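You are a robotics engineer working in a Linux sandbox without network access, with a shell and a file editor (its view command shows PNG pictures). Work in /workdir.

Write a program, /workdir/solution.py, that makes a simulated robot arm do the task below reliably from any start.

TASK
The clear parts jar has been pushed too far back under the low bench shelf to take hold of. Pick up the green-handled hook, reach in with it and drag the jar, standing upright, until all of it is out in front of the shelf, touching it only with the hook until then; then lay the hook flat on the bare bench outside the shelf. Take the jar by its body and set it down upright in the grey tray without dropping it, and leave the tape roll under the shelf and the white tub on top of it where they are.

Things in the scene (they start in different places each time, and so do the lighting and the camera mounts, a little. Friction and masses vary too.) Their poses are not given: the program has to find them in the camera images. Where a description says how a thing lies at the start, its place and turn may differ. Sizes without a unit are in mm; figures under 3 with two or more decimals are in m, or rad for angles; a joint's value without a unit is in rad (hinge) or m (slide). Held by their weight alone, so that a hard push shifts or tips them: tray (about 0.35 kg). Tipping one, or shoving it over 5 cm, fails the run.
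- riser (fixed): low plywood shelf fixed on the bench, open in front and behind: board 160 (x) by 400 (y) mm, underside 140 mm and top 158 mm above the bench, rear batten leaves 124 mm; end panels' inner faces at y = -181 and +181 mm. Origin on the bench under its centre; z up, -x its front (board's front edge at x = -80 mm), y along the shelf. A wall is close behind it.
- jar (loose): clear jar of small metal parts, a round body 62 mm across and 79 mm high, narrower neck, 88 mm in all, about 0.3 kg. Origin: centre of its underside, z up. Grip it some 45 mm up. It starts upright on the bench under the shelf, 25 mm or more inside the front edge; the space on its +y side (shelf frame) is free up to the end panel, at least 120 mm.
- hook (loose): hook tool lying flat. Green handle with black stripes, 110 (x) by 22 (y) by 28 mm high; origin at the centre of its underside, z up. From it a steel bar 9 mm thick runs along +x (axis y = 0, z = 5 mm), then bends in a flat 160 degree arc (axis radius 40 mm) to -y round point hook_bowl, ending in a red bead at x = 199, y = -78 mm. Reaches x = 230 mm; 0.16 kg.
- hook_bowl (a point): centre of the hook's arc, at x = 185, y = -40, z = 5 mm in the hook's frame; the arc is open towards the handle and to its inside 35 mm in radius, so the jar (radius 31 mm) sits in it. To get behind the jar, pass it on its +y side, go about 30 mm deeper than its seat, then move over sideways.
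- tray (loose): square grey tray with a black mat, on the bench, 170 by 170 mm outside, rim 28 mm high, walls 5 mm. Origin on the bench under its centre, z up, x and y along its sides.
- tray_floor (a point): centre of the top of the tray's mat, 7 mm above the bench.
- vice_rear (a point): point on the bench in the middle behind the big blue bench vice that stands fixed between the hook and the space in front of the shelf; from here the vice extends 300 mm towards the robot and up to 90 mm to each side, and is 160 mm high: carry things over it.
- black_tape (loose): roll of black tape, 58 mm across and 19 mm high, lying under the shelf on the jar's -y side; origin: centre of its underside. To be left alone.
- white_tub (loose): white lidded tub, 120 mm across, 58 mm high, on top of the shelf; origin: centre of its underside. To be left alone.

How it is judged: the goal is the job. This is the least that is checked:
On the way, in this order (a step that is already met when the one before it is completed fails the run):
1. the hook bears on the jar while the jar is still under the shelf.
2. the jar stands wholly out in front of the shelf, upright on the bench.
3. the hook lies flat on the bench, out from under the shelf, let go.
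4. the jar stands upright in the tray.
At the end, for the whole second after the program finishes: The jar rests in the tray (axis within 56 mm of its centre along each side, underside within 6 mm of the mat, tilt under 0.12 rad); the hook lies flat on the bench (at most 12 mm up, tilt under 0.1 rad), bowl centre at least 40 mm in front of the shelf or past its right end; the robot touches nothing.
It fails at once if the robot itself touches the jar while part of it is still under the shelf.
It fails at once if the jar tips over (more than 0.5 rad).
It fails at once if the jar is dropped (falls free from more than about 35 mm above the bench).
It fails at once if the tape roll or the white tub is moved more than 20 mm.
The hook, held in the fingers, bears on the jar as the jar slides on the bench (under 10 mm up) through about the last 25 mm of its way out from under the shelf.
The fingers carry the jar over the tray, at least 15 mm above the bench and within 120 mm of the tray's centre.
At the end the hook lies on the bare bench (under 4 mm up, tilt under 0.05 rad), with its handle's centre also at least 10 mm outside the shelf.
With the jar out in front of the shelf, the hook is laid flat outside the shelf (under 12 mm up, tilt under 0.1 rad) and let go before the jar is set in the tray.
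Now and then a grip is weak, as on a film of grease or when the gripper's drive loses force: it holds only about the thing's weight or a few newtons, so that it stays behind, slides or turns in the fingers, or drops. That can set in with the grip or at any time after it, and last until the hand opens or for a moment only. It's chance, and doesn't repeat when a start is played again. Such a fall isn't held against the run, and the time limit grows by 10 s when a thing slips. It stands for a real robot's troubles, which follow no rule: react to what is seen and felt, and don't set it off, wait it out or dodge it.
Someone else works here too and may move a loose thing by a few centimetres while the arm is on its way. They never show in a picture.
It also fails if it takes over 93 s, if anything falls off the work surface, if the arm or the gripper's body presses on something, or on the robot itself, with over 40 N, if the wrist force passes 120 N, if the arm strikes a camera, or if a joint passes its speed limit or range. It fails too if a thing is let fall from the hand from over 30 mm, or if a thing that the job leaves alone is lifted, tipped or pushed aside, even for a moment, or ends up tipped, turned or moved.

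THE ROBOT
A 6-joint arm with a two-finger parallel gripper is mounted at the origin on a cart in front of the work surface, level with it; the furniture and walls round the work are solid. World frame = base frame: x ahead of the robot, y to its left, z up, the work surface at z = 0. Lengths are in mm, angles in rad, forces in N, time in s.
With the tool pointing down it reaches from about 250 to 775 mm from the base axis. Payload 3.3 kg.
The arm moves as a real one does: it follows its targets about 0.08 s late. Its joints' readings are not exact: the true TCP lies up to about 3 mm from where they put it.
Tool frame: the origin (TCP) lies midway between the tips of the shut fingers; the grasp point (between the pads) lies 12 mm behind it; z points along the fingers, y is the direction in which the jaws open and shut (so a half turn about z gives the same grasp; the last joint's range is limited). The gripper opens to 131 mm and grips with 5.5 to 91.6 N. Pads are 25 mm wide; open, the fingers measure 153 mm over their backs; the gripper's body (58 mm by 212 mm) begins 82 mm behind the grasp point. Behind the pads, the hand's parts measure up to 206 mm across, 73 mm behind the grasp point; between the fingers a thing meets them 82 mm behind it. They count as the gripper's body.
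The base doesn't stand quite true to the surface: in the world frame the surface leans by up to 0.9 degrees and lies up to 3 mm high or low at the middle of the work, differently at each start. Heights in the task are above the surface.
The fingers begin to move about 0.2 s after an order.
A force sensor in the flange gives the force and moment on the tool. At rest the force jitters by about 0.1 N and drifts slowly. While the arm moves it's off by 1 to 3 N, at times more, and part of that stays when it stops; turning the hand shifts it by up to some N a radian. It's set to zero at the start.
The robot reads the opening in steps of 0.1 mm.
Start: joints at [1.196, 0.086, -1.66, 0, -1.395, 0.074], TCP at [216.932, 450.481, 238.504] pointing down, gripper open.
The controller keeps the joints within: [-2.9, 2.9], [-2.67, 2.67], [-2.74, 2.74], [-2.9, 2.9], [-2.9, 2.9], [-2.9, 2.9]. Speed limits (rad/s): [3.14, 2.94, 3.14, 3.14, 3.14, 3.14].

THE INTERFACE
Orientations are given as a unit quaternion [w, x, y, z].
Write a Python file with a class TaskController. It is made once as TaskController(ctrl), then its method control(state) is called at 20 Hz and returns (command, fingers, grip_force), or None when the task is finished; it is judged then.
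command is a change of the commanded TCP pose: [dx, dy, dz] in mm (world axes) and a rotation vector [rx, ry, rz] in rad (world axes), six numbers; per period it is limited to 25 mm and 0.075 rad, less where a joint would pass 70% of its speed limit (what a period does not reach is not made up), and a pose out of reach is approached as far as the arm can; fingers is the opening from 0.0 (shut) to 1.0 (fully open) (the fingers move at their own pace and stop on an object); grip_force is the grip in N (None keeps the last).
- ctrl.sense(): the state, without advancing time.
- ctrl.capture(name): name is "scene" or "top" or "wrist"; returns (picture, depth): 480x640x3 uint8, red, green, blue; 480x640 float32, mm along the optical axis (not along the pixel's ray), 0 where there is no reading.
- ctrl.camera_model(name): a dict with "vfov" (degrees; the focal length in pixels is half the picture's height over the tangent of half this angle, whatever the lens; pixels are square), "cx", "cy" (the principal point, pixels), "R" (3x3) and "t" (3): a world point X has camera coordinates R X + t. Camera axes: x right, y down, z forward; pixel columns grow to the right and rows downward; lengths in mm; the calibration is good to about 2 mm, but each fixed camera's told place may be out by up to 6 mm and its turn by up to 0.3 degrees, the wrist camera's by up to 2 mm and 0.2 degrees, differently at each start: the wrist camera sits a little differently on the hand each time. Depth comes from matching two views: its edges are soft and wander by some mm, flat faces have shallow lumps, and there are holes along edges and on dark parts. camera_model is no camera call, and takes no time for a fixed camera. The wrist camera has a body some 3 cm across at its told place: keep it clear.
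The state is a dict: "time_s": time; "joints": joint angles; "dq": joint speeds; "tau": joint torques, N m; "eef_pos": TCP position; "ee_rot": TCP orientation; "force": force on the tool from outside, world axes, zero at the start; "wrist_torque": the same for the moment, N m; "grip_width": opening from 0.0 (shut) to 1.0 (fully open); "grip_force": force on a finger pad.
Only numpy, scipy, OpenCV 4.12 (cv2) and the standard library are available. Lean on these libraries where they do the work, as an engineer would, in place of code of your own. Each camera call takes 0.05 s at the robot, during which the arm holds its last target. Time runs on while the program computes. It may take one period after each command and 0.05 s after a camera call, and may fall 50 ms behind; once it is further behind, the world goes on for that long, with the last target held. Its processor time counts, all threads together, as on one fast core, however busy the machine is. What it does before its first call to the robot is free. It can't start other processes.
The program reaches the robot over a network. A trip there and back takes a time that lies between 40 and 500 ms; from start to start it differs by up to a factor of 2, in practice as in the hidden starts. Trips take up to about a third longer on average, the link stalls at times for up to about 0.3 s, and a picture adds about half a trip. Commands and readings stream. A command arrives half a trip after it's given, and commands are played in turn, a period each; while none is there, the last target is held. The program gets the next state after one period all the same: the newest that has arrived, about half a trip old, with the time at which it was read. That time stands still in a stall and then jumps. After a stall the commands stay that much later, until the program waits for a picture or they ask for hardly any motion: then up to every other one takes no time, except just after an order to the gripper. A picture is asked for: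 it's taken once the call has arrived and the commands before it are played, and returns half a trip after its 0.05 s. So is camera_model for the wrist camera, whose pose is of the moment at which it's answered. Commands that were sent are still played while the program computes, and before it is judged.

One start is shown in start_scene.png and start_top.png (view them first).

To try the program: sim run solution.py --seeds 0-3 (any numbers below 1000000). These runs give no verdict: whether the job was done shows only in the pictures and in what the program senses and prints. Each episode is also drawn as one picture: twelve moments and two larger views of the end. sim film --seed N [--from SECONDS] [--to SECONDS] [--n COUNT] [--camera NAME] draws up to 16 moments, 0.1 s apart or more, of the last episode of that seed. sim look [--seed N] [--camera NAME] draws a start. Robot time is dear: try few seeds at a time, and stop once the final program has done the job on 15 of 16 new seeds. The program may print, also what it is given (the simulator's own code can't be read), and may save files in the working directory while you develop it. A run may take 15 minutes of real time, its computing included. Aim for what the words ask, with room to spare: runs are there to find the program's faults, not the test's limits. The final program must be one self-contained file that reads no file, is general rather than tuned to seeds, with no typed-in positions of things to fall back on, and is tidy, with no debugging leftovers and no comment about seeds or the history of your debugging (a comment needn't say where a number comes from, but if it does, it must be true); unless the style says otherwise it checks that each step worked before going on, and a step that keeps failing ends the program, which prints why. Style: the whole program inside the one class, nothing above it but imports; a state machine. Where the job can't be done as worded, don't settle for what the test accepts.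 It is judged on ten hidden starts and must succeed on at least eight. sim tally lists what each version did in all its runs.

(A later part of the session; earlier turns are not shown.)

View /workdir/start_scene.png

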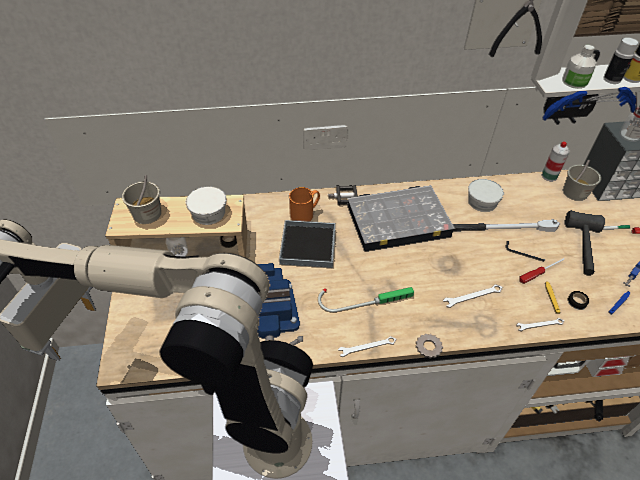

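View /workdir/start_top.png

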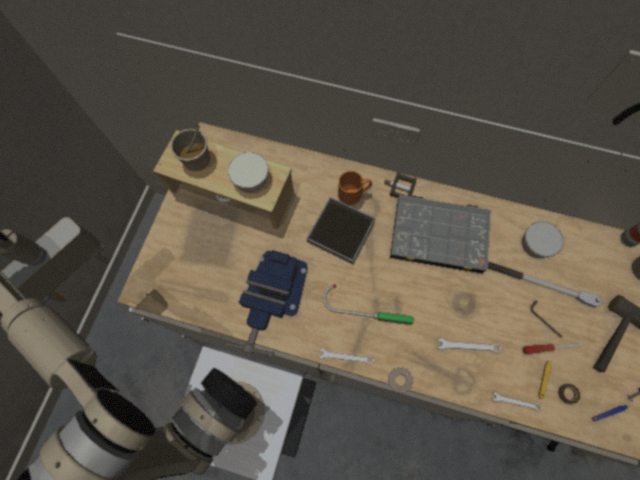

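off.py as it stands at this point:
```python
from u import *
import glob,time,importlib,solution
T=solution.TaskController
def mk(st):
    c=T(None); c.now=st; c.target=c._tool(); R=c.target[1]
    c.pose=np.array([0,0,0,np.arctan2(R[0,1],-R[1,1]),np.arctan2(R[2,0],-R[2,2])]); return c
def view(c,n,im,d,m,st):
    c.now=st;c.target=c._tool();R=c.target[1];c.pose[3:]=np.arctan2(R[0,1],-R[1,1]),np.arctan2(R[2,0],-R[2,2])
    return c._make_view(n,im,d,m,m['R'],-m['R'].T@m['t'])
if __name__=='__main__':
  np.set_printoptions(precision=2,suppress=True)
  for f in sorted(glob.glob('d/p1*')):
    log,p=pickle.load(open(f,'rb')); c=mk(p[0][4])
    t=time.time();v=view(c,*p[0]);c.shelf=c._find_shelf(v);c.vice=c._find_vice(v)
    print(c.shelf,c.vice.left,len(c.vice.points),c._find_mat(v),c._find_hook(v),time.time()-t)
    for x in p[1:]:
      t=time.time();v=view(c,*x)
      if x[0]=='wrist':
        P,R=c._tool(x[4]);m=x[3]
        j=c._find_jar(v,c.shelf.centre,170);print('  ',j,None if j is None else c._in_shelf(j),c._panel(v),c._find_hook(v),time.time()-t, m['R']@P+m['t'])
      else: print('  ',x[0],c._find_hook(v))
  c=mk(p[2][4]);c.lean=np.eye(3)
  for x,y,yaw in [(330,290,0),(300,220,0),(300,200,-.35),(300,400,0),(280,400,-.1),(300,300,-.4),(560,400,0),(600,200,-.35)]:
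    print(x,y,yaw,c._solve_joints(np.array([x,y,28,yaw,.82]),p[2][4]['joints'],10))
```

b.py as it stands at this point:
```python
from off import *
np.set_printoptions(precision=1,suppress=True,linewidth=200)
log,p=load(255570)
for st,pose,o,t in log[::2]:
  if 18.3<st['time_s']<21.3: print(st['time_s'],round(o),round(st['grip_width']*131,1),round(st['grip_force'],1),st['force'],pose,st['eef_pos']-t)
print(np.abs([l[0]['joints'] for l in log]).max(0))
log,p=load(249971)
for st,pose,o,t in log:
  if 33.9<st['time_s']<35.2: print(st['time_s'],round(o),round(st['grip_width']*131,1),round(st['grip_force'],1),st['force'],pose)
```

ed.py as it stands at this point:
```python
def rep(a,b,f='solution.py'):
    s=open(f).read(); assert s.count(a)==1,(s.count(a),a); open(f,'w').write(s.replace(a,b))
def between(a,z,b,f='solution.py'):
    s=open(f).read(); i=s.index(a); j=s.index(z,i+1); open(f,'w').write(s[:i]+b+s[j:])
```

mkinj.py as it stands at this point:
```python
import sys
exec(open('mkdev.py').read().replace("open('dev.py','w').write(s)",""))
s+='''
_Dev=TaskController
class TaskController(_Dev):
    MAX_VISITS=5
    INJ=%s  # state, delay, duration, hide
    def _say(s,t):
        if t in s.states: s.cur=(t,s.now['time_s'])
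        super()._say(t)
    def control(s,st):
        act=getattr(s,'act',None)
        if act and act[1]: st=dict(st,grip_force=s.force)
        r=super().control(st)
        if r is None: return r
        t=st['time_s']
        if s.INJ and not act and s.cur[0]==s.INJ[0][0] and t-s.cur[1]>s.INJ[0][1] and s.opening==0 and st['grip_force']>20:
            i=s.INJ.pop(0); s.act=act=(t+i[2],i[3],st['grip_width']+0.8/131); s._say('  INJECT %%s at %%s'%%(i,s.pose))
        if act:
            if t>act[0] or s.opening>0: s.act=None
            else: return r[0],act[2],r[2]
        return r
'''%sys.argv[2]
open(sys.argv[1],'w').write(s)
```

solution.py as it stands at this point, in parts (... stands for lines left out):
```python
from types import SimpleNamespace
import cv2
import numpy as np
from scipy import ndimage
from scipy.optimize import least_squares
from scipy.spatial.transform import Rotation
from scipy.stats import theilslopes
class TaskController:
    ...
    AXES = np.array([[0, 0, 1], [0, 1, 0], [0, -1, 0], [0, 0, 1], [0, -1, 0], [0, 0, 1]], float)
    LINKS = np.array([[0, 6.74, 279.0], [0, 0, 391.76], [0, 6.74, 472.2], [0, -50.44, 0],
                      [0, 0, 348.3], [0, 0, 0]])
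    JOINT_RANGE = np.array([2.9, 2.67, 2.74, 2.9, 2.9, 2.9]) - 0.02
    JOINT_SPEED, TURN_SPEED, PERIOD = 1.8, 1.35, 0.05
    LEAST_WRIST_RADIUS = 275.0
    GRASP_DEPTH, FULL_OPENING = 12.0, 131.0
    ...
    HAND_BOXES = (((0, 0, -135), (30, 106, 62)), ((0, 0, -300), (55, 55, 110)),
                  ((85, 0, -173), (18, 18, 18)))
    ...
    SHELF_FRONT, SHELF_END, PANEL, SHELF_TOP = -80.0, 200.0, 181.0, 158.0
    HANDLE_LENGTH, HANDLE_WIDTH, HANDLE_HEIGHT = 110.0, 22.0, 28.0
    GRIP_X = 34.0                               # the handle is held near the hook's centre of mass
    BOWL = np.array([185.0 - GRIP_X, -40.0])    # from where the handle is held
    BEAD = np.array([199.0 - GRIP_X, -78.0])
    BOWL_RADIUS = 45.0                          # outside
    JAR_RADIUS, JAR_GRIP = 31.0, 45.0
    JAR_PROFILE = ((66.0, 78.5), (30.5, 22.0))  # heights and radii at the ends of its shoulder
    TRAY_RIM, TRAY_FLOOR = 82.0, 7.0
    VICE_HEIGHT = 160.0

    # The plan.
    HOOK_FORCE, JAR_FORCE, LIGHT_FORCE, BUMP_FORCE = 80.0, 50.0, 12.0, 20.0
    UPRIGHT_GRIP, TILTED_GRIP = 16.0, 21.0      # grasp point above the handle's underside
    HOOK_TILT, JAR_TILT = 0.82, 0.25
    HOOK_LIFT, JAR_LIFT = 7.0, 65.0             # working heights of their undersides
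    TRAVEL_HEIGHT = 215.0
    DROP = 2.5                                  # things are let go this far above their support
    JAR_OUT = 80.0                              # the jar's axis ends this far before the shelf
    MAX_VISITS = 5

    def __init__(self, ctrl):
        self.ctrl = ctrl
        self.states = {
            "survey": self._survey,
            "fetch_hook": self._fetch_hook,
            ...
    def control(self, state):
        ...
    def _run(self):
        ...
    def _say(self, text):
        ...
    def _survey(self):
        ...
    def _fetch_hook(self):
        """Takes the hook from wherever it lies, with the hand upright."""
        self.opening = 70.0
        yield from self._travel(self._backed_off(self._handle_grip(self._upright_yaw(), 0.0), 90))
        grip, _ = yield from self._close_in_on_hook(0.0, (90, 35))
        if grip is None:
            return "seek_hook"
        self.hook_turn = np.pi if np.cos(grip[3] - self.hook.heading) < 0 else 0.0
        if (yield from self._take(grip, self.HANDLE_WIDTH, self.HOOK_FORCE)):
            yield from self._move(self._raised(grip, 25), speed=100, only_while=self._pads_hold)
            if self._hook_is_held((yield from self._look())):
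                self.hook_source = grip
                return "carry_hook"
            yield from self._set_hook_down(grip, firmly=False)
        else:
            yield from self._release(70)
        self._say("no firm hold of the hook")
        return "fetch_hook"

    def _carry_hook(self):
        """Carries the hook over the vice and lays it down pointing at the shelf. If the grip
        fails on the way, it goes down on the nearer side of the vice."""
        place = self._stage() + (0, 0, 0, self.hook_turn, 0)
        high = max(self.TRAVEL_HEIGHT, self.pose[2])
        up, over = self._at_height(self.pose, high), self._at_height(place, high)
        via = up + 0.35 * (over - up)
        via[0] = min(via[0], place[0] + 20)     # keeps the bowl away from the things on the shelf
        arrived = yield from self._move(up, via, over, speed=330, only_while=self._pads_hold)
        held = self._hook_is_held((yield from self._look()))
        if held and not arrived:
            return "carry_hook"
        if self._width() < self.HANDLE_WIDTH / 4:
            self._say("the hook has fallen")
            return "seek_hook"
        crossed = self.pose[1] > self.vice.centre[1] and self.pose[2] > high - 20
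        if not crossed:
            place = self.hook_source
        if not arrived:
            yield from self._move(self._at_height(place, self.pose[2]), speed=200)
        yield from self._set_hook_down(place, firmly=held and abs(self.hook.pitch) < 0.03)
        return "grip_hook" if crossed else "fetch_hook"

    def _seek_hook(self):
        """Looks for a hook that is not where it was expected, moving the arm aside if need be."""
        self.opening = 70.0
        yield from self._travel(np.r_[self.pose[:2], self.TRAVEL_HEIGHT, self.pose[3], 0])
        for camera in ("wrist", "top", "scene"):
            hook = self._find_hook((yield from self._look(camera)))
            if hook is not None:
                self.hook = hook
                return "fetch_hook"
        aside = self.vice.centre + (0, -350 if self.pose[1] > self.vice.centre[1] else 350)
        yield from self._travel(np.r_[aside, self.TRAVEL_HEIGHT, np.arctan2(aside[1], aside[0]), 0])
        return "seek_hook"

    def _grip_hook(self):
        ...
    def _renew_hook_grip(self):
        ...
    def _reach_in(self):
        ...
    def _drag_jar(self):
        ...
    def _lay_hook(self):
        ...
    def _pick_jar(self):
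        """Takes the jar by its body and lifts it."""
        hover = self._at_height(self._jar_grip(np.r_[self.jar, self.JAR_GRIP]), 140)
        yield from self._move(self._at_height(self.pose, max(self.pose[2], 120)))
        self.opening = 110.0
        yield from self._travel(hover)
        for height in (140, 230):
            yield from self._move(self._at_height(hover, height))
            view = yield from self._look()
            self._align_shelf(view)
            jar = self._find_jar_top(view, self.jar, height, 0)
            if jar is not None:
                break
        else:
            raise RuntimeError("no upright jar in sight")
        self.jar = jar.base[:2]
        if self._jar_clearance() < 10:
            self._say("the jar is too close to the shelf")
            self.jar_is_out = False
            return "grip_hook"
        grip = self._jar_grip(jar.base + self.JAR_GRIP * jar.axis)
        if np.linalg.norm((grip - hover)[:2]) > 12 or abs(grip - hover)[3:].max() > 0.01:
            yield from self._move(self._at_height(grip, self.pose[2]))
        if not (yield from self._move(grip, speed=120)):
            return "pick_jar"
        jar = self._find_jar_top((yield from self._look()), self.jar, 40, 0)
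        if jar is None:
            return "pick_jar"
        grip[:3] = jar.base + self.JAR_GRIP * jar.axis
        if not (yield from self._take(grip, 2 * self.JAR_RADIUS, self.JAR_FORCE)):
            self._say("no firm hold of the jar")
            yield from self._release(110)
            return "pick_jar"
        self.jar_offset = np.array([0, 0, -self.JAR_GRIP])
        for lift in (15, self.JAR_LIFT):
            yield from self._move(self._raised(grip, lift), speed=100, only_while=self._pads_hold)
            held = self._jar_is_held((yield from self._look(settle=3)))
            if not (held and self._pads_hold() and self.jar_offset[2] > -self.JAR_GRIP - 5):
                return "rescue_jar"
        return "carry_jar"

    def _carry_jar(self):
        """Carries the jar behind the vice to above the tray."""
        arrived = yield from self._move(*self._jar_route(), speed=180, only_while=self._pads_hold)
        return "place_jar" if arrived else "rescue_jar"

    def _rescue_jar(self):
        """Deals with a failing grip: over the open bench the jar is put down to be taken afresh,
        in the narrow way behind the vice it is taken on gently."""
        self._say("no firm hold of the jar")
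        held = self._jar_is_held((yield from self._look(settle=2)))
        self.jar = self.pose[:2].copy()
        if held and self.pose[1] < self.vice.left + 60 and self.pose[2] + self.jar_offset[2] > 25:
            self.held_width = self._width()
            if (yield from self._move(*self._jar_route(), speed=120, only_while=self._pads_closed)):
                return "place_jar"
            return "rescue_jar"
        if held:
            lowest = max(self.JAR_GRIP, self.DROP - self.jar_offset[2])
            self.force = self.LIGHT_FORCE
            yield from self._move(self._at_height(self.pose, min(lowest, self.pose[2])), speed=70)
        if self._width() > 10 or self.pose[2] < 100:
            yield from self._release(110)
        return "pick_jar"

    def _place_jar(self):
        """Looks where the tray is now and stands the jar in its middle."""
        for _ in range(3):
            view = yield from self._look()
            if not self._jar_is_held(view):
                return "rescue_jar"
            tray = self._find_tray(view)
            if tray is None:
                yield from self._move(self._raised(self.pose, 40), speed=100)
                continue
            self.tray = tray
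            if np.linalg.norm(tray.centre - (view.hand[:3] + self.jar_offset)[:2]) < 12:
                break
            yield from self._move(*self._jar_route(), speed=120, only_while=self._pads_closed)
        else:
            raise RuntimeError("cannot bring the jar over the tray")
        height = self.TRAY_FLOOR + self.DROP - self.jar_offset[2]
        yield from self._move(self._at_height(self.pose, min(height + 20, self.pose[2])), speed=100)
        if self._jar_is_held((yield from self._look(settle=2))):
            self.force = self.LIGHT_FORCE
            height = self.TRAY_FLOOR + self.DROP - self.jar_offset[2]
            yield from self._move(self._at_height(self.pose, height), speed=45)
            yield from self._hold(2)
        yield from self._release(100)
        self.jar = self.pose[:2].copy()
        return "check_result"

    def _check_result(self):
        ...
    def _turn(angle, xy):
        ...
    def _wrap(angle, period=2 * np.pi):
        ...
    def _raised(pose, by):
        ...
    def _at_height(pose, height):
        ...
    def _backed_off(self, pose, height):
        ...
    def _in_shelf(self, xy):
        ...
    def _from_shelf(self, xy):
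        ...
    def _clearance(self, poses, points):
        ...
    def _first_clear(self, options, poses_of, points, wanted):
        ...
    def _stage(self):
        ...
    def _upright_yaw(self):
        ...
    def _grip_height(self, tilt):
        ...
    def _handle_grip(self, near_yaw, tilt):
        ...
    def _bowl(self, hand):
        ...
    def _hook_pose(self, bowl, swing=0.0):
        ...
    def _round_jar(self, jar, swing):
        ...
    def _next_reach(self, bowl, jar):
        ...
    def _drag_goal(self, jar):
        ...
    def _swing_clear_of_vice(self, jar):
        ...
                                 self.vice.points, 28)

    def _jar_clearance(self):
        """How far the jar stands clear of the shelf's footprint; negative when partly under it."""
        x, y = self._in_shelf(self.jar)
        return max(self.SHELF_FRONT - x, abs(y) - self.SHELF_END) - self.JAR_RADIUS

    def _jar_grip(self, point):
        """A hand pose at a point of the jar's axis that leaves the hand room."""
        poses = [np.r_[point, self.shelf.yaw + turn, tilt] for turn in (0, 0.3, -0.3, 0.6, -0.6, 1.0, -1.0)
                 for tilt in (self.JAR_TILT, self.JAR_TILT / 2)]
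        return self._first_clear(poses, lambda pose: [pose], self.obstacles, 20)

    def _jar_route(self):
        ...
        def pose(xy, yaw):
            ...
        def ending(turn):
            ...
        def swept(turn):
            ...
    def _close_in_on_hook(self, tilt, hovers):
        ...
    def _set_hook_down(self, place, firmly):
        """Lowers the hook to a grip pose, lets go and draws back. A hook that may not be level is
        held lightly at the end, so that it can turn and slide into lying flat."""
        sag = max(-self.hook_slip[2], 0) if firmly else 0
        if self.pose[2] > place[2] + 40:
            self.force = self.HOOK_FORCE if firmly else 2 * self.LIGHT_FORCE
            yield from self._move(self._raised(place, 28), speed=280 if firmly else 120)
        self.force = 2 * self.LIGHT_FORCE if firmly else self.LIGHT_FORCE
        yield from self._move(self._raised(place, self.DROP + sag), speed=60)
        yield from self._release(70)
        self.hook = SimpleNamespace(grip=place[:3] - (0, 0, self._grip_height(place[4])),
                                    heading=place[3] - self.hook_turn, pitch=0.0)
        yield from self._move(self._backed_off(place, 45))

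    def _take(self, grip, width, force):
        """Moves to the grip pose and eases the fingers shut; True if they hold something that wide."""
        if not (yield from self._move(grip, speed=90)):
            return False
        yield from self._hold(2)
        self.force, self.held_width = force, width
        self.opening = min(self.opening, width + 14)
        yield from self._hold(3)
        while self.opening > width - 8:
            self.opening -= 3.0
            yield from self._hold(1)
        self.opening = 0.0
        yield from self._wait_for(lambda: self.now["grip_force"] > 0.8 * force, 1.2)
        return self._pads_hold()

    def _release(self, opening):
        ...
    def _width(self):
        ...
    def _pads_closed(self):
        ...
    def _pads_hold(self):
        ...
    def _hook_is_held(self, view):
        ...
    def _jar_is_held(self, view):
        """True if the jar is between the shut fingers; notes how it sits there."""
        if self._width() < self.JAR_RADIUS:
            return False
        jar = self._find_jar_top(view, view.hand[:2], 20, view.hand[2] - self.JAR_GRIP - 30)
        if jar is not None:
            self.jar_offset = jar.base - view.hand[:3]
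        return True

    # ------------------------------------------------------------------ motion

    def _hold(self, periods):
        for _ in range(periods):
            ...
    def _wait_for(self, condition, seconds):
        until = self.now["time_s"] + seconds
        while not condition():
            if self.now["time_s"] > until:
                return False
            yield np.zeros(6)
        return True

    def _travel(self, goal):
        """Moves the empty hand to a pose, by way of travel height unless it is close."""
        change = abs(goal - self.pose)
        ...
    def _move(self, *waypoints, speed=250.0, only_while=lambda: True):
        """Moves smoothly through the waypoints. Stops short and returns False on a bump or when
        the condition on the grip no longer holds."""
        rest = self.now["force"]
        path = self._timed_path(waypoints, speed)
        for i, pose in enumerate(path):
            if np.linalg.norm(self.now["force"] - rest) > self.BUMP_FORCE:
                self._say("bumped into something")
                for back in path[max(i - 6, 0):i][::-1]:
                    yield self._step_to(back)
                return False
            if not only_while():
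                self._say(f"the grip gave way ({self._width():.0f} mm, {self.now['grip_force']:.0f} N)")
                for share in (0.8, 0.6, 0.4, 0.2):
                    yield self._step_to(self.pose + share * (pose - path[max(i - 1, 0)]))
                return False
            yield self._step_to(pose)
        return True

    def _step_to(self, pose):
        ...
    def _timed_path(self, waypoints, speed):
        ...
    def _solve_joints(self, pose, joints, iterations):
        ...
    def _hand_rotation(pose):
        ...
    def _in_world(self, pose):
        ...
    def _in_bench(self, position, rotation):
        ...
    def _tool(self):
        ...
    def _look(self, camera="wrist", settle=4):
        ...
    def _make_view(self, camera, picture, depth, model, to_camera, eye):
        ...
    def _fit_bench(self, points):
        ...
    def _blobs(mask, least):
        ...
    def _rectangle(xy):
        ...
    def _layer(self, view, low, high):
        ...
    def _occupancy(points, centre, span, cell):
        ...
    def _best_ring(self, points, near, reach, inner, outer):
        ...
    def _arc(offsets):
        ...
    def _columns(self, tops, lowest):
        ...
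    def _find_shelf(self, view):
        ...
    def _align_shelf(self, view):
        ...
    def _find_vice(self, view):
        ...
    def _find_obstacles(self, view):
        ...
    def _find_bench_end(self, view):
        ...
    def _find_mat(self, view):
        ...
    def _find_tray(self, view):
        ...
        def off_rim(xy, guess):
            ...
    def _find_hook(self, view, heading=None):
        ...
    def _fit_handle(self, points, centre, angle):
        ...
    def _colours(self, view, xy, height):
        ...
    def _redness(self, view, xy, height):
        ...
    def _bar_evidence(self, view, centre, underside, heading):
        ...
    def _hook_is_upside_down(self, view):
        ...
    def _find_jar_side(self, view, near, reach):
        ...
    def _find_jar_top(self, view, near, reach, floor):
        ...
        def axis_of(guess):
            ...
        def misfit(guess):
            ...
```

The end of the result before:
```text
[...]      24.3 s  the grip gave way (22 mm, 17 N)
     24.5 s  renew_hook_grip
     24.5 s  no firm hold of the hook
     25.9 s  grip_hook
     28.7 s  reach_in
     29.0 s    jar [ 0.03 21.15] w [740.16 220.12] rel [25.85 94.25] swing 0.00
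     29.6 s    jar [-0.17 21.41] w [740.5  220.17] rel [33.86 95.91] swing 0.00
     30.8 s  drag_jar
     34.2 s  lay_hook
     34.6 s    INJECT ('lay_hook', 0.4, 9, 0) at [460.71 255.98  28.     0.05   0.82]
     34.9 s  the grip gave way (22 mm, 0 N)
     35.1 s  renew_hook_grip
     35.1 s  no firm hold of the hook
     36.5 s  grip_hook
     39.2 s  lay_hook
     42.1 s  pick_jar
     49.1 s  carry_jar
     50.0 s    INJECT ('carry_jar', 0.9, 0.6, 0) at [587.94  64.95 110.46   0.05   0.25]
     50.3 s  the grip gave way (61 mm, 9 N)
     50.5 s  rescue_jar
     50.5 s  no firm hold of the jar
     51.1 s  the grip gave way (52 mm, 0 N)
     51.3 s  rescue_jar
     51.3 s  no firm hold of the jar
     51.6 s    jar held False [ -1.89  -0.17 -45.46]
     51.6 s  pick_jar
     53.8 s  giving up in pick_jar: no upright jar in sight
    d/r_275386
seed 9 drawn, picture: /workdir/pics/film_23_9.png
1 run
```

```bash
cd /workdir; cat > b.py <<'E'
from off import *
np.set_printoptions(precision=1,suppress=True,linewidth=200)
log,p=load(275386)
for st,pose,o,t in log:
  if 50<st['time_s']<51.9: print(st['time_s'],round(o),round(st['grip_width']*131,1),round(st['grip_force'],1),st['force'],pose)
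q=p[-4:]
log,p=load(239843)
for st,pose,o,t in log[::3]:
  if 8.4<st['time_s']<12 or 20.5<st['time_s']<22.4: print(st['time_s'],round(o),round(st['grip_width']*131,1),round(st['grip_force'],1),st['force'],pose)
sheet(p[5:13]+q,range(12))
log,p=load(246462)
for st,pose,o,t in log[::2]:
  if 15.5<st['time_s']<20: print(st['time_s'],round(o),round(st['grip_width']*131,1),round(st['grip_force'],1),st['force'],pose)
E
python3 b.py; sim film --seed 9 --from 50 --to 52.2 --n 12 --camera top
```

View /workdir/m.png

```text
50.0167 0 60.9 50.0 [-1.8 -1.7 -3.6] [588.4  56.  110.5   0.1   0.2]
50.0667 0 60.9 50.0 [-1.9 -1.2 -4.2] [588.9  47.  110.5   0.1   0.2]
50.125 0 60.9 50.0 [-1.4 -1.2 -4.2] [589.3  38.  110.5   0.1   0.2]
50.1667 0 60.9 50.0 [-0.2 -0.8 -3. ] [589.8  29.  110.5   0.1   0.2]
50.2167 0 60.9 50.0 [-0.3 -1.1 -4.3] [590.3  20.  110.5   0.1   0.2]
50.2667 0 61.4 9.1 [-1.7 -0.3 -3.2] [590.6  12.8 110.5   0.1   0.2]
50.325 0 61.7 0.5 [-1.8 -1.  -2.2] [590.9   7.4 110.5   0.1   0.2]
50.3667 0 61.7 0.1 [-0.8 -1.2 -0.8] [591.1   3.8 110.5   0.1   0.2]
50.4167 0 61.7 0.0 [-1.3 -1.3 -0.2] [591.2   2.  110.5   0.1   0.2]
50.475 0 61.7 0.0 [-1.1 -1.1  0.7] [591.2   2.  110.5   0.1   0.2]
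50.5167 0 61.7 0.0 [-2.3 -1.8 -0. ] [591.2   2.  110.5   0.1   0.2]
50.5583 0 61.7 0.0 [-1.8 -2.4 -0.8] [591.5   1.6 109.3   0.1   0.2]
50.775 0 61.7 0.0 [-1.6 -1.4 -0.2] [591.5  -0.8 109.8   0.1   0.2]
50.8167 0 61.7 0.0 [-1.7 -1.2  0. ] [591.6  -5.4 110.3   0.1   0.2]
50.875 0 61.7 0.0 [-2.3 -1.8 -0.8] [591.9 -11.2 110.5   0.1   0.2]
50.9333 0 61.7 0.0 [-1.7 -0.4 -0.5] [592.2 -17.2 110.5   0.1   0.2]
50.975 0 61.7 0.0 [-1.6 -0.1 -0.7] [592.5 -23.2 110.5   0.1   0.2]
51.0333 0 61.7 0.0 [-1.2 -0.9 -0.3] [592.8 -29.2 110.5   0.1   0.2]
51.0667 0 60.8 0.0 [-1.  -0.1 -0.5] [593.1 -35.2 110.5   0.1   0.2]
51.125 0 52.2 0.0 [-1.8 -0.7 -0.1] [593.4 -40.  110.5   0.1   0.2]
51.1833 0 40.1 0.0 [-0.9 -1.4  0.2] [593.6 -43.6 110.5   0.1   0.2]
51.2167 0 32.6 0.0 [-0.6 -2.1  0. ] [593.7 -46.  110.5   0.1   0.2]
51.2833 0 17.2 0.0 [-0.9 -1.9  0.1] [593.8 -47.2 110.5   0.1   0.2]
51.3333 0 6.8 0.0 [-1.5 -2.2  0.1] [593.8 -47.2 110.5   0.1   0.2]
51.375 0 2.8 0.0 [-1.2 -1.7 -0.4] [593.8 -47.2 110.5   0.1   0.2]
51.4333 0 0.9 0.0 [-1.4 -1.5  0. ] [593.6 -47.2 111.4   0.1   0.2]
51.625 0 0.5 0.0 [-1.9 -1.2 -0. ] [593.6 -47.2 112.5   0.1   0.2]
51.6833 0 0.5 0.0 [-1.5 -1.4  0.2] [593.6 -47.2 114.4   0.1   0.2]
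51.725 0 0.5 0.0 [-1.4 -1.5 -0.1] [593.6 -47.2 116.6   0.1   0.2]
51.775 0 0.5 0.0 [-2.2 -0.9 -0.6] [593.6 -47.2 118.6   0.1   0.2]
51.825 0 0.5 0.0 [-2.1 -0.9 -0.3] [593.6 -47.2 119.7   0.1   0.2]
51.875 0 0.5 0.0 [-1.9 -1.1 -0.4] [593.6 -47.2 120.    0.1   0.2]
8.4667 0 21.6 80.0 [ 1.9  7.  -2.9] [384.  -29.6 215.   -0.9   0. ]
8.6167 0 21.6 80.0 [-0.5  6.3  1. ] [380.5  19.7 215.   -0.8   0. ]
8.7583 0 22.4 0.0 [-0.7  7.9  0.1] [378.3  59.2 215.   -0.7   0. ]
8.9 0 22.4 0.0 [ 1.1  8.7 -0.7] [377.7  69.1 215.   -0.7   0. ]
9.0667 0 22.4 0.0 [-0.2  6.5  0.2] [377.7  69.1 215.   -0.7   0. ]
9.3417 0 4.8 0.0 [-0.5  5.6  0.2] [376.7  79.5 217.5  -0.6   0. ]
9.5 0 0.5 0.0 [-1.3  5.5 -0.1] [375.1 108.7 217.5  -0.6   0. ]
9.6417 0 0.5 0.0 [-1.3  7.3 -0. ] [373.6 138.6 217.5  -0.5   0. ]
9.8 0 0.5 0.0 [-0.3  4.5  0.8] [372.  168.6 217.5  -0.4   0. ]
9.9417 0 0.5 0.0 [0.3 5.3 0.7] [370.4 198.5 217.5  -0.3   0. ]
10.0917 0 0.5 0.0 [-0.8  5.4 -0.1] [368.8 228.5 217.5  -0.3   0. ]
10.2417 0 0.5 0.0 [-0.   5.3  0.4] [367.3 258.5 217.5  -0.2   0. ]
10.3917 0 0.5 0.0 [-0.6  6.5  0.2] [365.7 288.3 217.5  -0.1   0. ]
10.55 0 0.5 0.0 [-1.7  4.4 -0.6] [364.8 306.3 217.5  -0.1   0. ]
10.7 0 0.5 0.0 [-1.6  6.   0.2] [364.7 307.  213.7  -0.1   0. ]
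10.8417 0 0.5 0.0 [-2.   3.3  0.2] [364.7 307.  196.5  -0.1   0. ]
11.0 0 0.5 0.0 [-1.3  4.8  1. ] [364.7 307.  178.5  -0.1   0. ]
11.0167 0 0.5 0.0 [-0.8  4.7  0.2] [364.7 307.  160.5  -0.1   0. ]
11.2917 0 0.5 0.0 [-1.8  3.6  0.5] [364.7 307.  142.5  -0.1   0. ]
11.4417 0 0.5 0.0 [-1.4  4.7  1.1] [364.7 307.  124.5  -0.1   0. ]
11.6 0 0.5 0.0 [-0.9  4.4  0.7] [364.7 307.  106.5  -0.1   0. ]
11.7417 0 0.5 0.0 [-1.2  3.8  0.8] [364.7 307.   88.5  -0.1   0. ]
11.9 0 0.5 0.0 [-1.8  3.6  0.8] [364.7 307.   70.5  -0.1   0. ]
20.825 70 70.0 0.0 [3.5 6.  0.1] [442.8 119.9  88.8  -1.9   0. ]
20.9667 70 70.0 0.0 [3.1 5.8 0.5] [442.7 119.8  76.   -1.9   0. ]
21.1167 70 70.0 0.0 [ 3.4  6.6 -0.4] [442.6 119.8  62.6  -1.9   0. ]
21.2667 70 70.0 0.0 [ 3.8  5.6 -0.2] [442.5 119.7  56.9  -1.9   0. ]
21.425 36 70.0 0.0 [ 3.3  6.5 -0.8] [442.5 119.7  56.9  -1.9   0. ]
21.5667 33 70.0 0.0 [3.8 6.4 0.2] [442.5 119.7  56.9  -1.9   0. ]
21.725 24 64.9 0.0 [ 3.7  6.5 -0.1] [442.5 119.7  56.9  -1.9   0. ]
21.8667 15 38.0 0.0 [ 3.7  6.5 -0.1] [442.5 119.7  56.9  -1.9   0. ]
22.0167 70 30.1 80.0 [3.6 6.  0.3] [442.5 119.7  56.9  -1.9   0. ]
22.175 70 30.1 80.0 [ 3.4  5.9 -0.9] [442.5 119.7  56.9  -1.9   0. ]
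22.325 70 44.5 0.0 [ 3.7  6.4 -0.1] [442.5 119.7  56.9  -1.9   0. ]
15.6 0 21.6 79.9 [-1.6  0.1 -2.3] [385.9 111.  215.    2.    0. ]
15.7083 0 21.6 79.9 [ 1.1  1.4 -2.7] [385.  133.9 215.    2.1   0. ]
15.8 0 21.8 44.9 [ 0.6 -0.4 -2.2] [384.  156.8 215.    2.2   0. ]
15.9 0 21.9 19.8 [-1.2  1.4 -1.3] [383.3 172.8 215.    2.3   0. ]
16.0 0 21.9 19.6 [-4.3  2.7 -0.3] [383.  179.7 215.    2.4   0. ]
16.1 0 21.9 19.6 [-2.6  2.1 -0.9] [383.  179.7 215.    2.4   0. ]
16.2 0 21.9 19.6 [-1.6  1.9 -2.4] [383.  179.7 215.    2.4   0. ]
16.45 0 21.9 19.6 [-1.5  0.4 -1.4] [383.  183.2 219.4   2.4   0. ]
16.5417 0 21.9 19.6 [-1.4  0.7 -1.4] [382.3 199.  219.4   2.5   0. ]
16.65 0 21.9 19.6 [-1.3 -0.5 -1.1] [381.5 219.  219.4   2.6   0. ]
16.7583 0 21.9 19.6 [-1.  -0.2 -3.1] [380.6 239.  219.4   2.7   0. ]
16.85 0 21.9 19.6 [-1.7 -0.1 -1.5] [379.8 259.  219.4   2.8   0. ]
16.9583 0 21.9 19.6 [-2.2  0.7 -1.3] [378.9 279.  219.4   2.9   0. ]
17.05 0 21.9 19.6 [-2.2  1.2 -1.9] [378.1 297.4 219.4   3.1   0. ]
17.1583 0 21.9 19.6 [-2.6 -0.7  0.8] [377.8 306.1 219.4   3.1   0. ]
17.2583 0 21.9 19.6 [-2.5  0.4 -1.3] [377.8 306.8 218.6   3.1   0. ]
17.3667 0 21.9 24.0 [-2.4  1.5 -1. ] [377.8 306.8 210.4   3.1   0. ]
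17.45 0 21.9 24.0 [-3.  -1.1 -1.1] [377.8 306.8 198.4   3.1   0. ]
17.5583 0 21.9 24.0 [-2.4  0.9 -0.3] [377.8 306.8 186.4   3.1   0. ]
17.6583 0 21.9 24.0 [-2.6 -0.4 -1.7] [377.8 306.8 174.4   3.1   0. ]
17.7583 0 21.9 24.0 [-2.6  0.8 -1.9] [377.8 306.8 162.4   3.1   0. ]
17.8583 0 21.9 24.0 [-3.4 -0.  -2.4] [377.8 306.8 150.4   3.1   0. ]
17.95 0 21.9 24.0 [-1.5  0.7 -1.1] [377.8 306.8 138.4   3.1   0. ]
18.0583 0 21.9 24.0 [-2.2  0.2 -1.1] [377.8 306.8 126.4   3.1   0. ]
18.1583 0 21.9 24.0 [-2.9  0.7 -1.7] [377.8 306.8 114.4   3.1   0. ]
18.2583 0 21.9 24.0 [-1.6  0.6 -1.5] [377.8 306.8 102.4   3.1   0. ]
18.3583 0 21.9 24.0 [-3.8  0.8 -1.7] [377.8 306.8  90.4   3.1   0. ]
18.45 0 21.9 24.0 [-3.6  0.3 -1. ] [377.8 306.8  78.4   3.1   0. ]
18.5583 0 21.9 24.0 [-3.6  0.2 -1. ] [377.8 306.8  66.4   3.1   0. ]
18.6583 0 21.9 24.0 [-1.7  0.6 -2.1] [377.8 306.8  54.4   3.1   0. ]
18.7583 0 21.9 24.0 [-2.2 -0.3 -1.6] [377.8 306.8  45.5   3.1   0. ]
18.8583 0 21.9 24.0 [-2.   0.3 -0. ] [377.8 306.8  44.    3.1   0. ]
18.9583 0 21.9 24.0 [-2.7 -0.  -2.7] [377.8 306.8  42.1   3.1   0. ]
19.0583 0 21.9 12.0 [-2.7 -0.  -1.7] [377.8 306.8  36.5   3.1   0. ]
19.1417 0 21.9 12.0 [-2.1 -0.7 -1.4] [377.8 306.8  30.5   3.1   0. ]
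19.2583 0 21.9 12.0 [-2.4 -0.  -0.5] [377.8 306.8  24.5   3.1   0. ]
19.3583 0 21.9 12.0 [-2.7  0.6 -1.4] [377.8 306.8  19.7   3.1   0. ]
19.4583 0 21.9 12.0 [-3.1 -0.1 -1.9] [377.8 306.8  18.5   3.1   0. ]
19.55 70 21.9 12.0 [-2.7  0.3 -2.2] [377.8 306.8  18.5   3.1   0. ]
19.6583 70 21.9 12.0 [-3.3  0.2 -1.8] [377.8 306.8  18.5   3.1   0. ]
19.75 70 21.9 12.0 [-3.2  0.3 -1.6] [377.8 306.8  18.5   3.1   0. ]
19.8583 70 29.8 0.0 [-2.8  0.5 -0. ] [377.8 306.8  18.5   3.1   0. ]
19.9583 70 51.0 0.0 [-3.3  0.3 -0. ] [377.8 306.8  18.5   3.1   0. ]
picture: /workdir/pics/part_1_9.png
```

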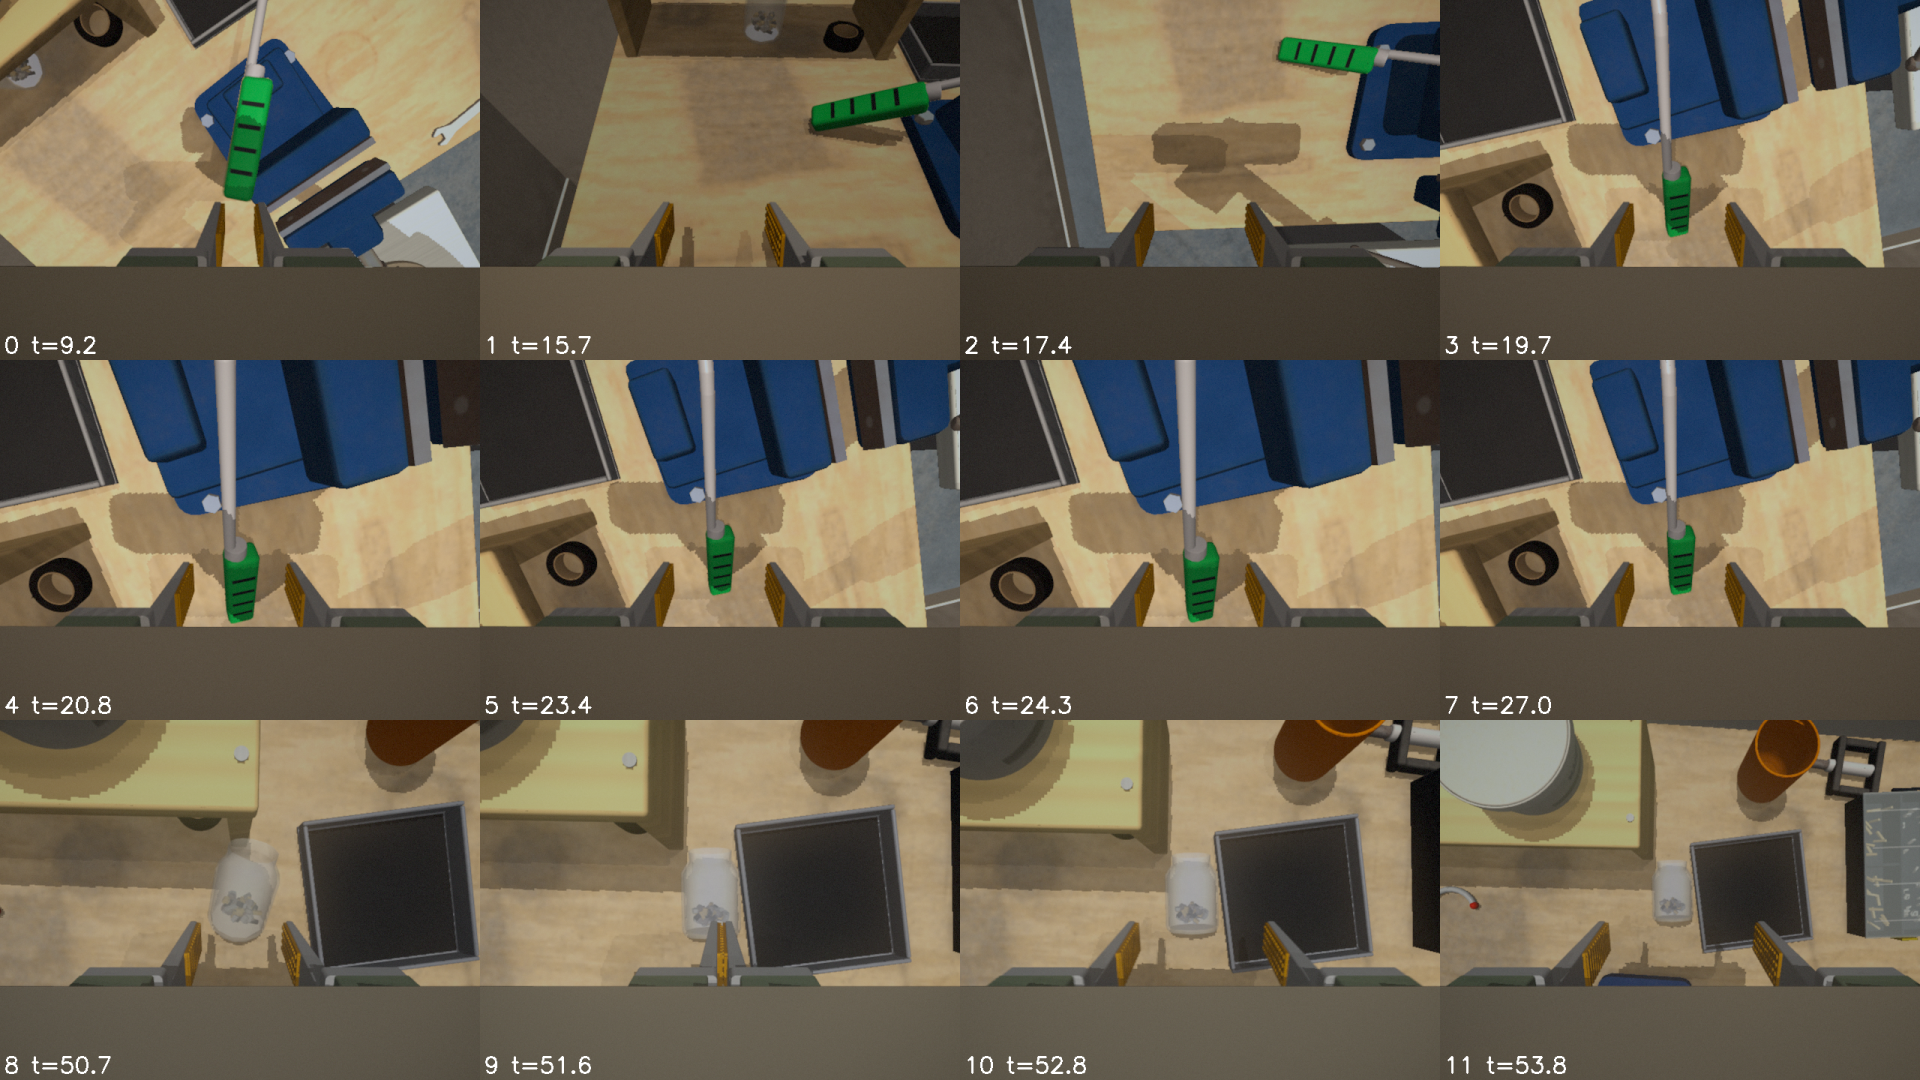

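```bash
cd /workdir; python3 - <<'E'
from ed import *
between("    def _carry_hook","    def _seek_hook",'''    def _carry_hook(self):
        """Carries the hook over the vice and lays it down pointing at the shelf. If the grip
        weakens, it goes back down where it came from, or on if it has reached the vice."""
        place = self._stage() + (0, 0, 0, self.hook_turn, 0)
        high = max(self.TRAVEL_HEIGHT, self.pose[2])
        up, over = self._at_height(self.pose, high), self._at_height(place, high)
        via = up + 0.35 * (over - up)
        via[0] = min(via[0], place[0] + 20)     # keeps the bowl away from the things on the shelf

        def committed():
            return self.pose[1] > self.vice.centre[1] - 200 and self.pose[2] > high - 10

        arrived = yield from self._move(up, via, over, speed=330,
                                        only_while=lambda: self._pads_closed() if committed() else self._pads_hold())
        yield from self._hold(2)
        held = self._pads_hold() and self._hook_is_held((yield from self._look(settle=2)))
        if held and not arrived:
            return "carry_hook"
        if self._width() < self.HANDLE_WIDTH / 2:
            self._say("the hook has fallen")
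            return "seek_hook"
        onwards = committed()
        if not onwards:
            place = self.hook_source
        if not arrived:
            yield from self._move(self._at_height(place, self.pose[2]), speed=200)
        yield from self._set_hook_down(place, firmly=held and abs(self.hook.pitch) < 0.03)
        return "grip_hook" if onwards else "fetch_hook"

''')
rep("speed=280 if firmly else 120","speed=280 if firmly else 180")
rep("""            held = self._jar_is_held((yield from self._look(settle=3)))
            if not (held and self._pads_hold() and self.jar_offset[2] > -self.JAR_GRIP - 5):
""","""            if not self._jar_sits_well((yield from self._look(settle=3))):
""")
between("    def _carry_jar","    def _place_jar",'''    def _carry_jar(self):
        """Carries the jar behind the vice to above the tray."""
        if (yield from self._move(*self._jar_route(), speed=180, only_while=self._pads_hold)):
            return "place_jar"
        yield from self._hold(2)
        if self._pads_hold() and self._jar_sits_well((yield from self._look(settle=2))):
            return "carry_jar"
        return "rescue_jar"

    def _rescue_jar(self):
        """Deals with a failing grip: the jar is put down to be taken afresh or, where there is no
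        place for that, taken gently on to the tray."""
        self._say("no firm hold of the jar")
        self.jar = self.pose[:2].copy()
        if not (self._pads_closed() or self._jar_is_held((yield from self._look(settle=3)))):
            return "pick_jar"
        floor = self._floor_under_jar()
        if floor is None:
            self.held_width = self._width()
            arrived = yield from self._move(*self._jar_route(), speed=120, only_while=self._pads_closed)
            return "place_jar" if arrived else "rescue_jar"
        yield from self._set_jar_down(floor)
        return "check_result" if floor else "pick_jar"

''')
between("        height = self.TRAY_FLOOR + self.DROP - self.jar_offset[2]\n        yield from self._move(self._at_height(self.pose, min(",'        return "check_result"\n',"        yield from self._set_jar_down(self.TRAY_FLOOR)\n")
rep("""    def _take(self""",'''    def _set_jar_down(self, floor):
        """Lowers the jar onto a floor, lightly held at the end so that it cannot be pressed down."""
        self.force = 2 * self.LIGHT_FORCE
        height = floor + self.DROP - self.jar_offset[2]
        yield from self._move(self._at_height(self.pose, min(height + 15, self.pose[2])), speed=120)
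        if self._jar_is_held((yield from self._look(settle=2))):
            self.force = self.LIGHT_FORCE
            height = floor + self.DROP - self.jar_offset[2]
            yield from self._move(self._at_height(self.pose, min(height, self.pose[2])), speed=45)
            yield from self._hold(2)
        yield from self._release(self.JAR_OPENING)
        self.jar = self.pose[:2].copy()

    def _take(self''')
rep("""    def _jar_grip(self""",'''    def _floor_under_jar(self):
        """The height of the flat support below the held jar; None over the tray's rim, by the
        vice's foot, or where the hand has no room to go down."""
        from_tray = abs(self._turn(-self.tray.yaw, self.jar - self.tray.centre)).max()
        from_vice = np.linalg.norm(self.vice.points[:, :2] - self._in_shelf(self.jar), axis=1).min()
        if (abs(from_tray - self.TRAY_RIM) < self.JAR_RADIUS + 15 or from_vice < self.JAR_RADIUS + 40
                or self._clearance([self._at_height(self.pose, self.JAR_GRIP)], self.obstacles) < 10):
            return None
        return self.TRAY_FLOOR if from_tray < self.TRAY_RIM else 0.0

    def _jar_grip(self''')
rep("""        return True

    # ------------------------------------------------------------------ motion""","""        return True

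    def _jar_sits_well(self, view):
        return self._jar_is_held(view) and self._pads_hold() and self.jar_offset[2] > -self.JAR_GRIP - 6

    # ------------------------------------------------------------------ motion""")
rep("""            yield self._step_to(pose)
        return True""","""            rest = rest + 0.05 * (self.now["force"] - rest)     # follows the sensor's slow errors
            yield self._step_to(pose)
        return True""")
s=open('solution.py').read()
s=s.replace("self.opening = 70.0","self.opening = self.HOOK_OPENING").replace("_release(70)","_release(self.HOOK_OPENING)").replace("self.opening = 110.0","self.opening = self.JAR_OPENING").replace("_release(110)","_release(self.JAR_OPENING)")
s=s.replace("    UPRIGHT_GRIP, TILTED","    HOOK_OPENING, JAR_OPENING = 52.0, 104.0\n    UPRIGHT_GRIP, TILTED")
s=s.replace("MAX_VISITS = 5","MAX_VISITS = 6")
open('solution.py','w').write(s)
E
rm -rf d/r_*
python3 mkinj.py i1.py "[('carry_hook',0.05,0.12,0),('carry_jar',0.05,0.15,0),('carry_jar',0.8,0.1,0)]"
# a weak reading without a real loss of hold, lasting until the hand opens
python3 mkinj.py i2.py "[('carry_hook',0.1,9,1),('carry_hook',1.3,9,1),('carry_jar',0.8,9,1),('carry_jar',1.3,9,1)]"
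sed -i 's/st=dict(st,grip_force=s.force)/st=dict(st,grip_force=3.)/; s/else: return r\[0\],act\[2\],r\[2\]/else: return r/' i2.py
sim run i2.py --seeds 10-11 | grep -v "held True\|    jar \["; sim run i1.py --seeds 12 | grep -v "held True\|    jar \["
```

```text
seed 10: ran (62.61 s, 0.18 s of it while the program computed)
  peaks (forces smoothed over 0.04 s; joint_speed as a share of its limit): {'wrist_N': 5.29, 'joint_speed': 0.59}
  printed:
      0.0 s  survey
      0.1 s  fetch_hook
      6.6 s  carry_hook
      6.8 s    INJECT ('carry_hook', 0.1, 9, 1) at [ 473.14 -382.43   53.22   -1.15    0.  ]
      6.8 s  the grip gave way (22 mm, 3 N)
      9.1 s  fetch_hook
     13.2 s  carry_hook
     14.5 s    INJECT ('carry_hook', 1.3, 9, 1) at [ 441.25 -233.26  215.     -0.24    0.  ]
     14.6 s  the grip gave way (22 mm, 3 N)
     18.6 s  fetch_hook
     22.4 s  carry_hook
     29.5 s  grip_hook
     35.7 s  reach_in
     40.9 s  drag_jar
     44.1 s  lay_hook
     47.6 s  pick_jar
     54.4 s  carry_jar
     55.2 s    INJECT ('carry_jar', 0.8, 9, 1) at [554.89  67.   110.1   -0.06   0.25]
     55.3 s  the grip gave way (61 mm, 3 N)
     55.6 s  rescue_jar
     55.6 s  no firm hold of the jar
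     57.9 s  place_jar
     58.2 s    tray [-4.34  0.54] jar [ 5.13 -2.41] yaw -0.06
     60.0 s  check_result
     61.2 s    tray [-0.15  0.17] jar [ 5.25 -2.57] yaw -0.06
     61.2 s  done: the jar stands in the tray and the hook lies on the bench
    d/r_247124
seed 11: ran (63.16 s, 0.18 s of it while the program computed)
  peaks (forces smoothed over 0.04 s; joint_speed as a share of its limit): {'wrist_N': 4.68, 'joint_speed': 0.59}
  printed:
      0.0 s  survey
      0.2 s  fetch_hook
      7.0 s  carry_hook
      7.2 s    INJECT ('carry_hook', 0.1, 9, 1) at [ 448.14 -506.58   46.67   -1.25    0.  ]
      7.2 s  the grip gave way (22 mm, 3 N)
      9.3 s  fetch_hook
     13.1 s  carry_hook
     14.4 s    INJECT ('carry_hook', 1.3, 9, 1) at [ 393.76 -349.16  215.     -0.41    0.  ]
     14.5 s  the grip gave way (22 mm, 3 N)
     18.8 s  fetch_hook
     22.6 s  carry_hook
     29.6 s  grip_hook
     36.0 s  reach_in
     41.1 s  drag_jar
     44.1 s  lay_hook
     47.7 s  pick_jar
     54.5 s  carry_jar
     55.3 s    INJECT ('carry_jar', 0.8, 9, 1) at [511.84  96.8  110.27  -0.04   0.25]
     55.3 s  the grip gave way (61 mm, 3 N)
     55.6 s  rescue_jar
     55.6 s  no firm hold of the jar
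     58.5 s  place_jar
     58.8 s    tray [-0.64  0.25] jar [ 1.78 -0.23] yaw -0.04
     60.6 s  check_result
     61.8 s    tray [ 0.77 -0.01] jar [ 1.01 -0.26] yaw -0.04
     61.8 s  done: the jar stands in the tray and the hook lies on the bench
    d/r_269453
seed 10 drawn, picture: /workdir/pics/film_25_10.png
seed 11 drawn, picture: /workdir/pics/film_25_11.png
2 run
seed 12: ran (48.71 s, 0.14 s of it while the program computed)
  peaks (forces smoothed over 0.04 s; joint_speed as a share of its limit): {'wrist_N': 5.27, 'joint_speed': 0.59}
  printed:
      0.0 s  survey
      0.2 s  fetch_hook
      6.8 s  carry_hook
      6.8 s    INJECT ('carry_hook', 0.05, 0.12, 0) at [ 426.42 -473.27   43.03   -0.75    0.  ]
      7.2 s  the grip gave way (22 mm, 0 N)
      7.4 s  the hook has fallen
      7.4 s  seek_hook
      8.5 s  fetch_hook
     12.5 s  carry_hook
     19.2 s  grip_hook
     25.4 s  reach_in
     30.8 s  drag_jar
     34.0 s  lay_hook
     37.6 s  pick_jar
     44.3 s  carry_jar
     44.4 s    INJECT ('carry_jar', 0.05, 0.15, 0) at [489.81 227.6  118.82  -0.06   0.25]
     44.7 s  the grip gave way (61 mm, 5 N)
     45.0 s  rescue_jar
     45.0 s  no firm hold of the jar
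     45.2 s    jar held False [ -0.85   1.16 -44.96]
     45.2 s  pick_jar
     47.3 s  giving up in pick_jar: no upright jar in sight
    d/r_283847
seed 12 drawn, picture: /workdir/pics/film_26_12.png
1 run
```

```bash
cd /workdir; sim film --seed 12 --from 44.4 --to 45.5 --n 12 --camera wrist; cp pics/part_*_12.png m.png
```

View /workdir/m.png

```text
picture: /workdir/pics/part_2_12.png
```

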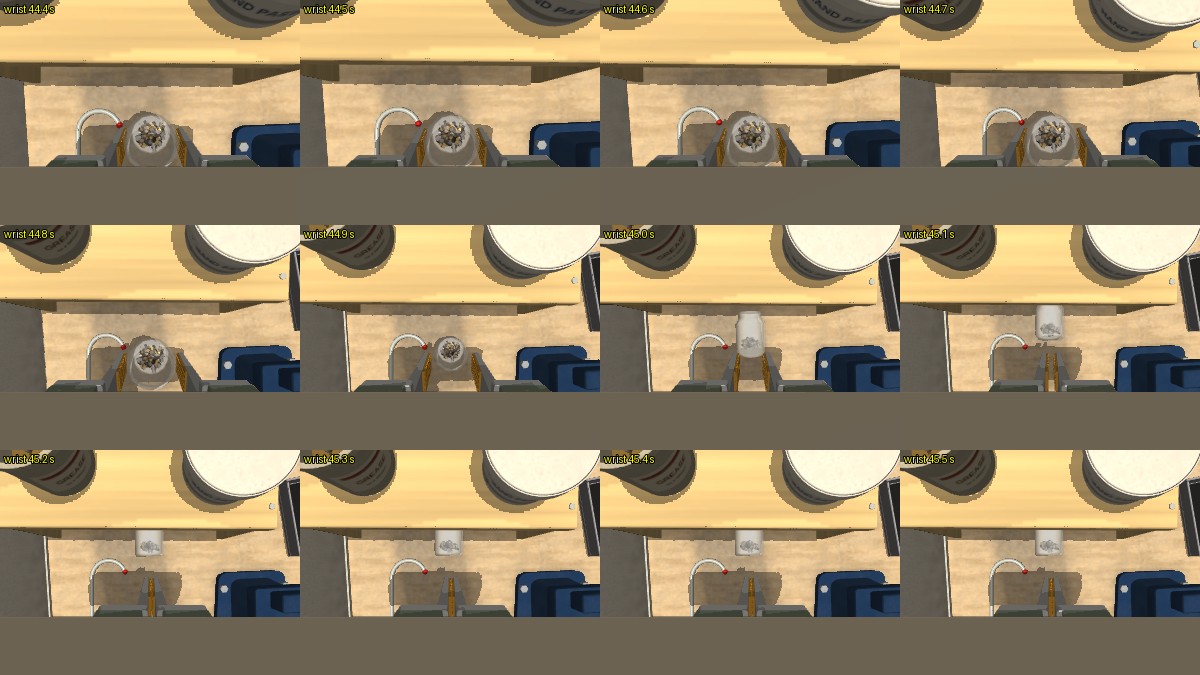

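```bash
cd /workdir; rm -rf d/r_*; python3 mkinj.py i1.py "[('carry_jar',0.05,0.15,0),('carry_jar',0.05,0.6,0),('carry_jar',0.2,0.15,0)]; JAR_TILT=0.; JAR_OUT=105."; sim run i1.py --seeds 12 | grep -v " held True\|    jar \["
```

```text
seed 12: ran (45.62 s, 0.15 s of it while the program computed)
  peaks (forces smoothed over 0.04 s; joint_speed as a share of its limit): {'wrist_N': 5.26, 'joint_speed': 0.59}
  printed:
      0.0 s  survey
      0.2 s  fetch_hook
      6.8 s  carry_hook
     13.5 s  grip_hook
     19.6 s  reach_in
     24.8 s  drag_jar
     28.4 s  lay_hook
     32.0 s  pick_jar
     39.2 s  carry_jar
     39.2 s    INJECT ('carry_jar', 0.05, 0.15, 0) at [465.6  229.66 112.77  -0.06   0.  ]
     39.5 s    INJECT ('carry_jar', 0.05, 0.6, 0) at [465.6  229.66 154.02  -0.06   0.  ]
     39.5 s  the grip gave way (61 mm, 5 N)
     39.8 s  rescue_jar
     39.8 s  no firm hold of the jar
     41.2 s    jar held False [ -0.09   1.01 -45.16]
     41.9 s  pick_jar
     44.2 s  giving up in pick_jar: no upright jar in sight
    d/r_283847
seed 12 drawn, picture: /workdir/pics/film_27_12.png
1 run
```

```bash
cd /workdir; rm -rf d/r_*; sed -i "s/i=s.INJ.pop(0); /i=s.INJ.pop(0); s.cur=('x',0); /" mkinj.py; python3 mkinj.py i1.py "[('carry_jar',0.05,0.6,0),('carry_jar',0.05,0.15,0),('carry_jar',0.9,0.6,0)]; JAR_TILT=0.; JAR_OUT=105."; sim run i1.py --seeds 2 | grep -v " held True\|    jar \["
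```

```text
seed 2: ran (46.43 s, 0.15 s of it while the program computed)
  peaks (forces smoothed over 0.04 s; joint_speed as a share of its limit): {'wrist_N': 3.91, 'joint_speed': 0.59}; upsets: ['hook was moved 19 mm at 2.7 s']
  printed:
      0.0 s  survey
      0.3 s  fetch_hook
      6.4 s    held False [0. 0. 0.]
      7.8 s  no firm hold of the hook
      7.8 s  fetch_hook
     11.7 s  carry_hook
     17.2 s  grip_hook
     21.3 s  reach_in
     26.8 s  drag_jar
     30.4 s  lay_hook
     34.1 s  pick_jar
     41.1 s  carry_jar
     41.2 s    INJECT ('carry_jar', 0.05, 0.6, 0) at [524.24 263.47 110.13  -0.07   0.  ]
     41.5 s  the grip gave way (62 mm, 4 N)
     41.8 s  rescue_jar
     41.8 s  no firm hold of the jar
     42.1 s  the grip gave way (57 mm, 0 N)
     42.4 s  rescue_jar
     42.4 s  no firm hold of the jar
     42.6 s    jar held False [ -1.18   0.74 -45.35]
     42.6 s  pick_jar
     42.6 s    tight [551.22 171.82  45.     0.23   0.  ] 0
     45.0 s  giving up in pick_jar: no upright jar in sight
    d/r_255078
seed 2 drawn, picture: /workdir/pics/film_28_2.png
1 run
```

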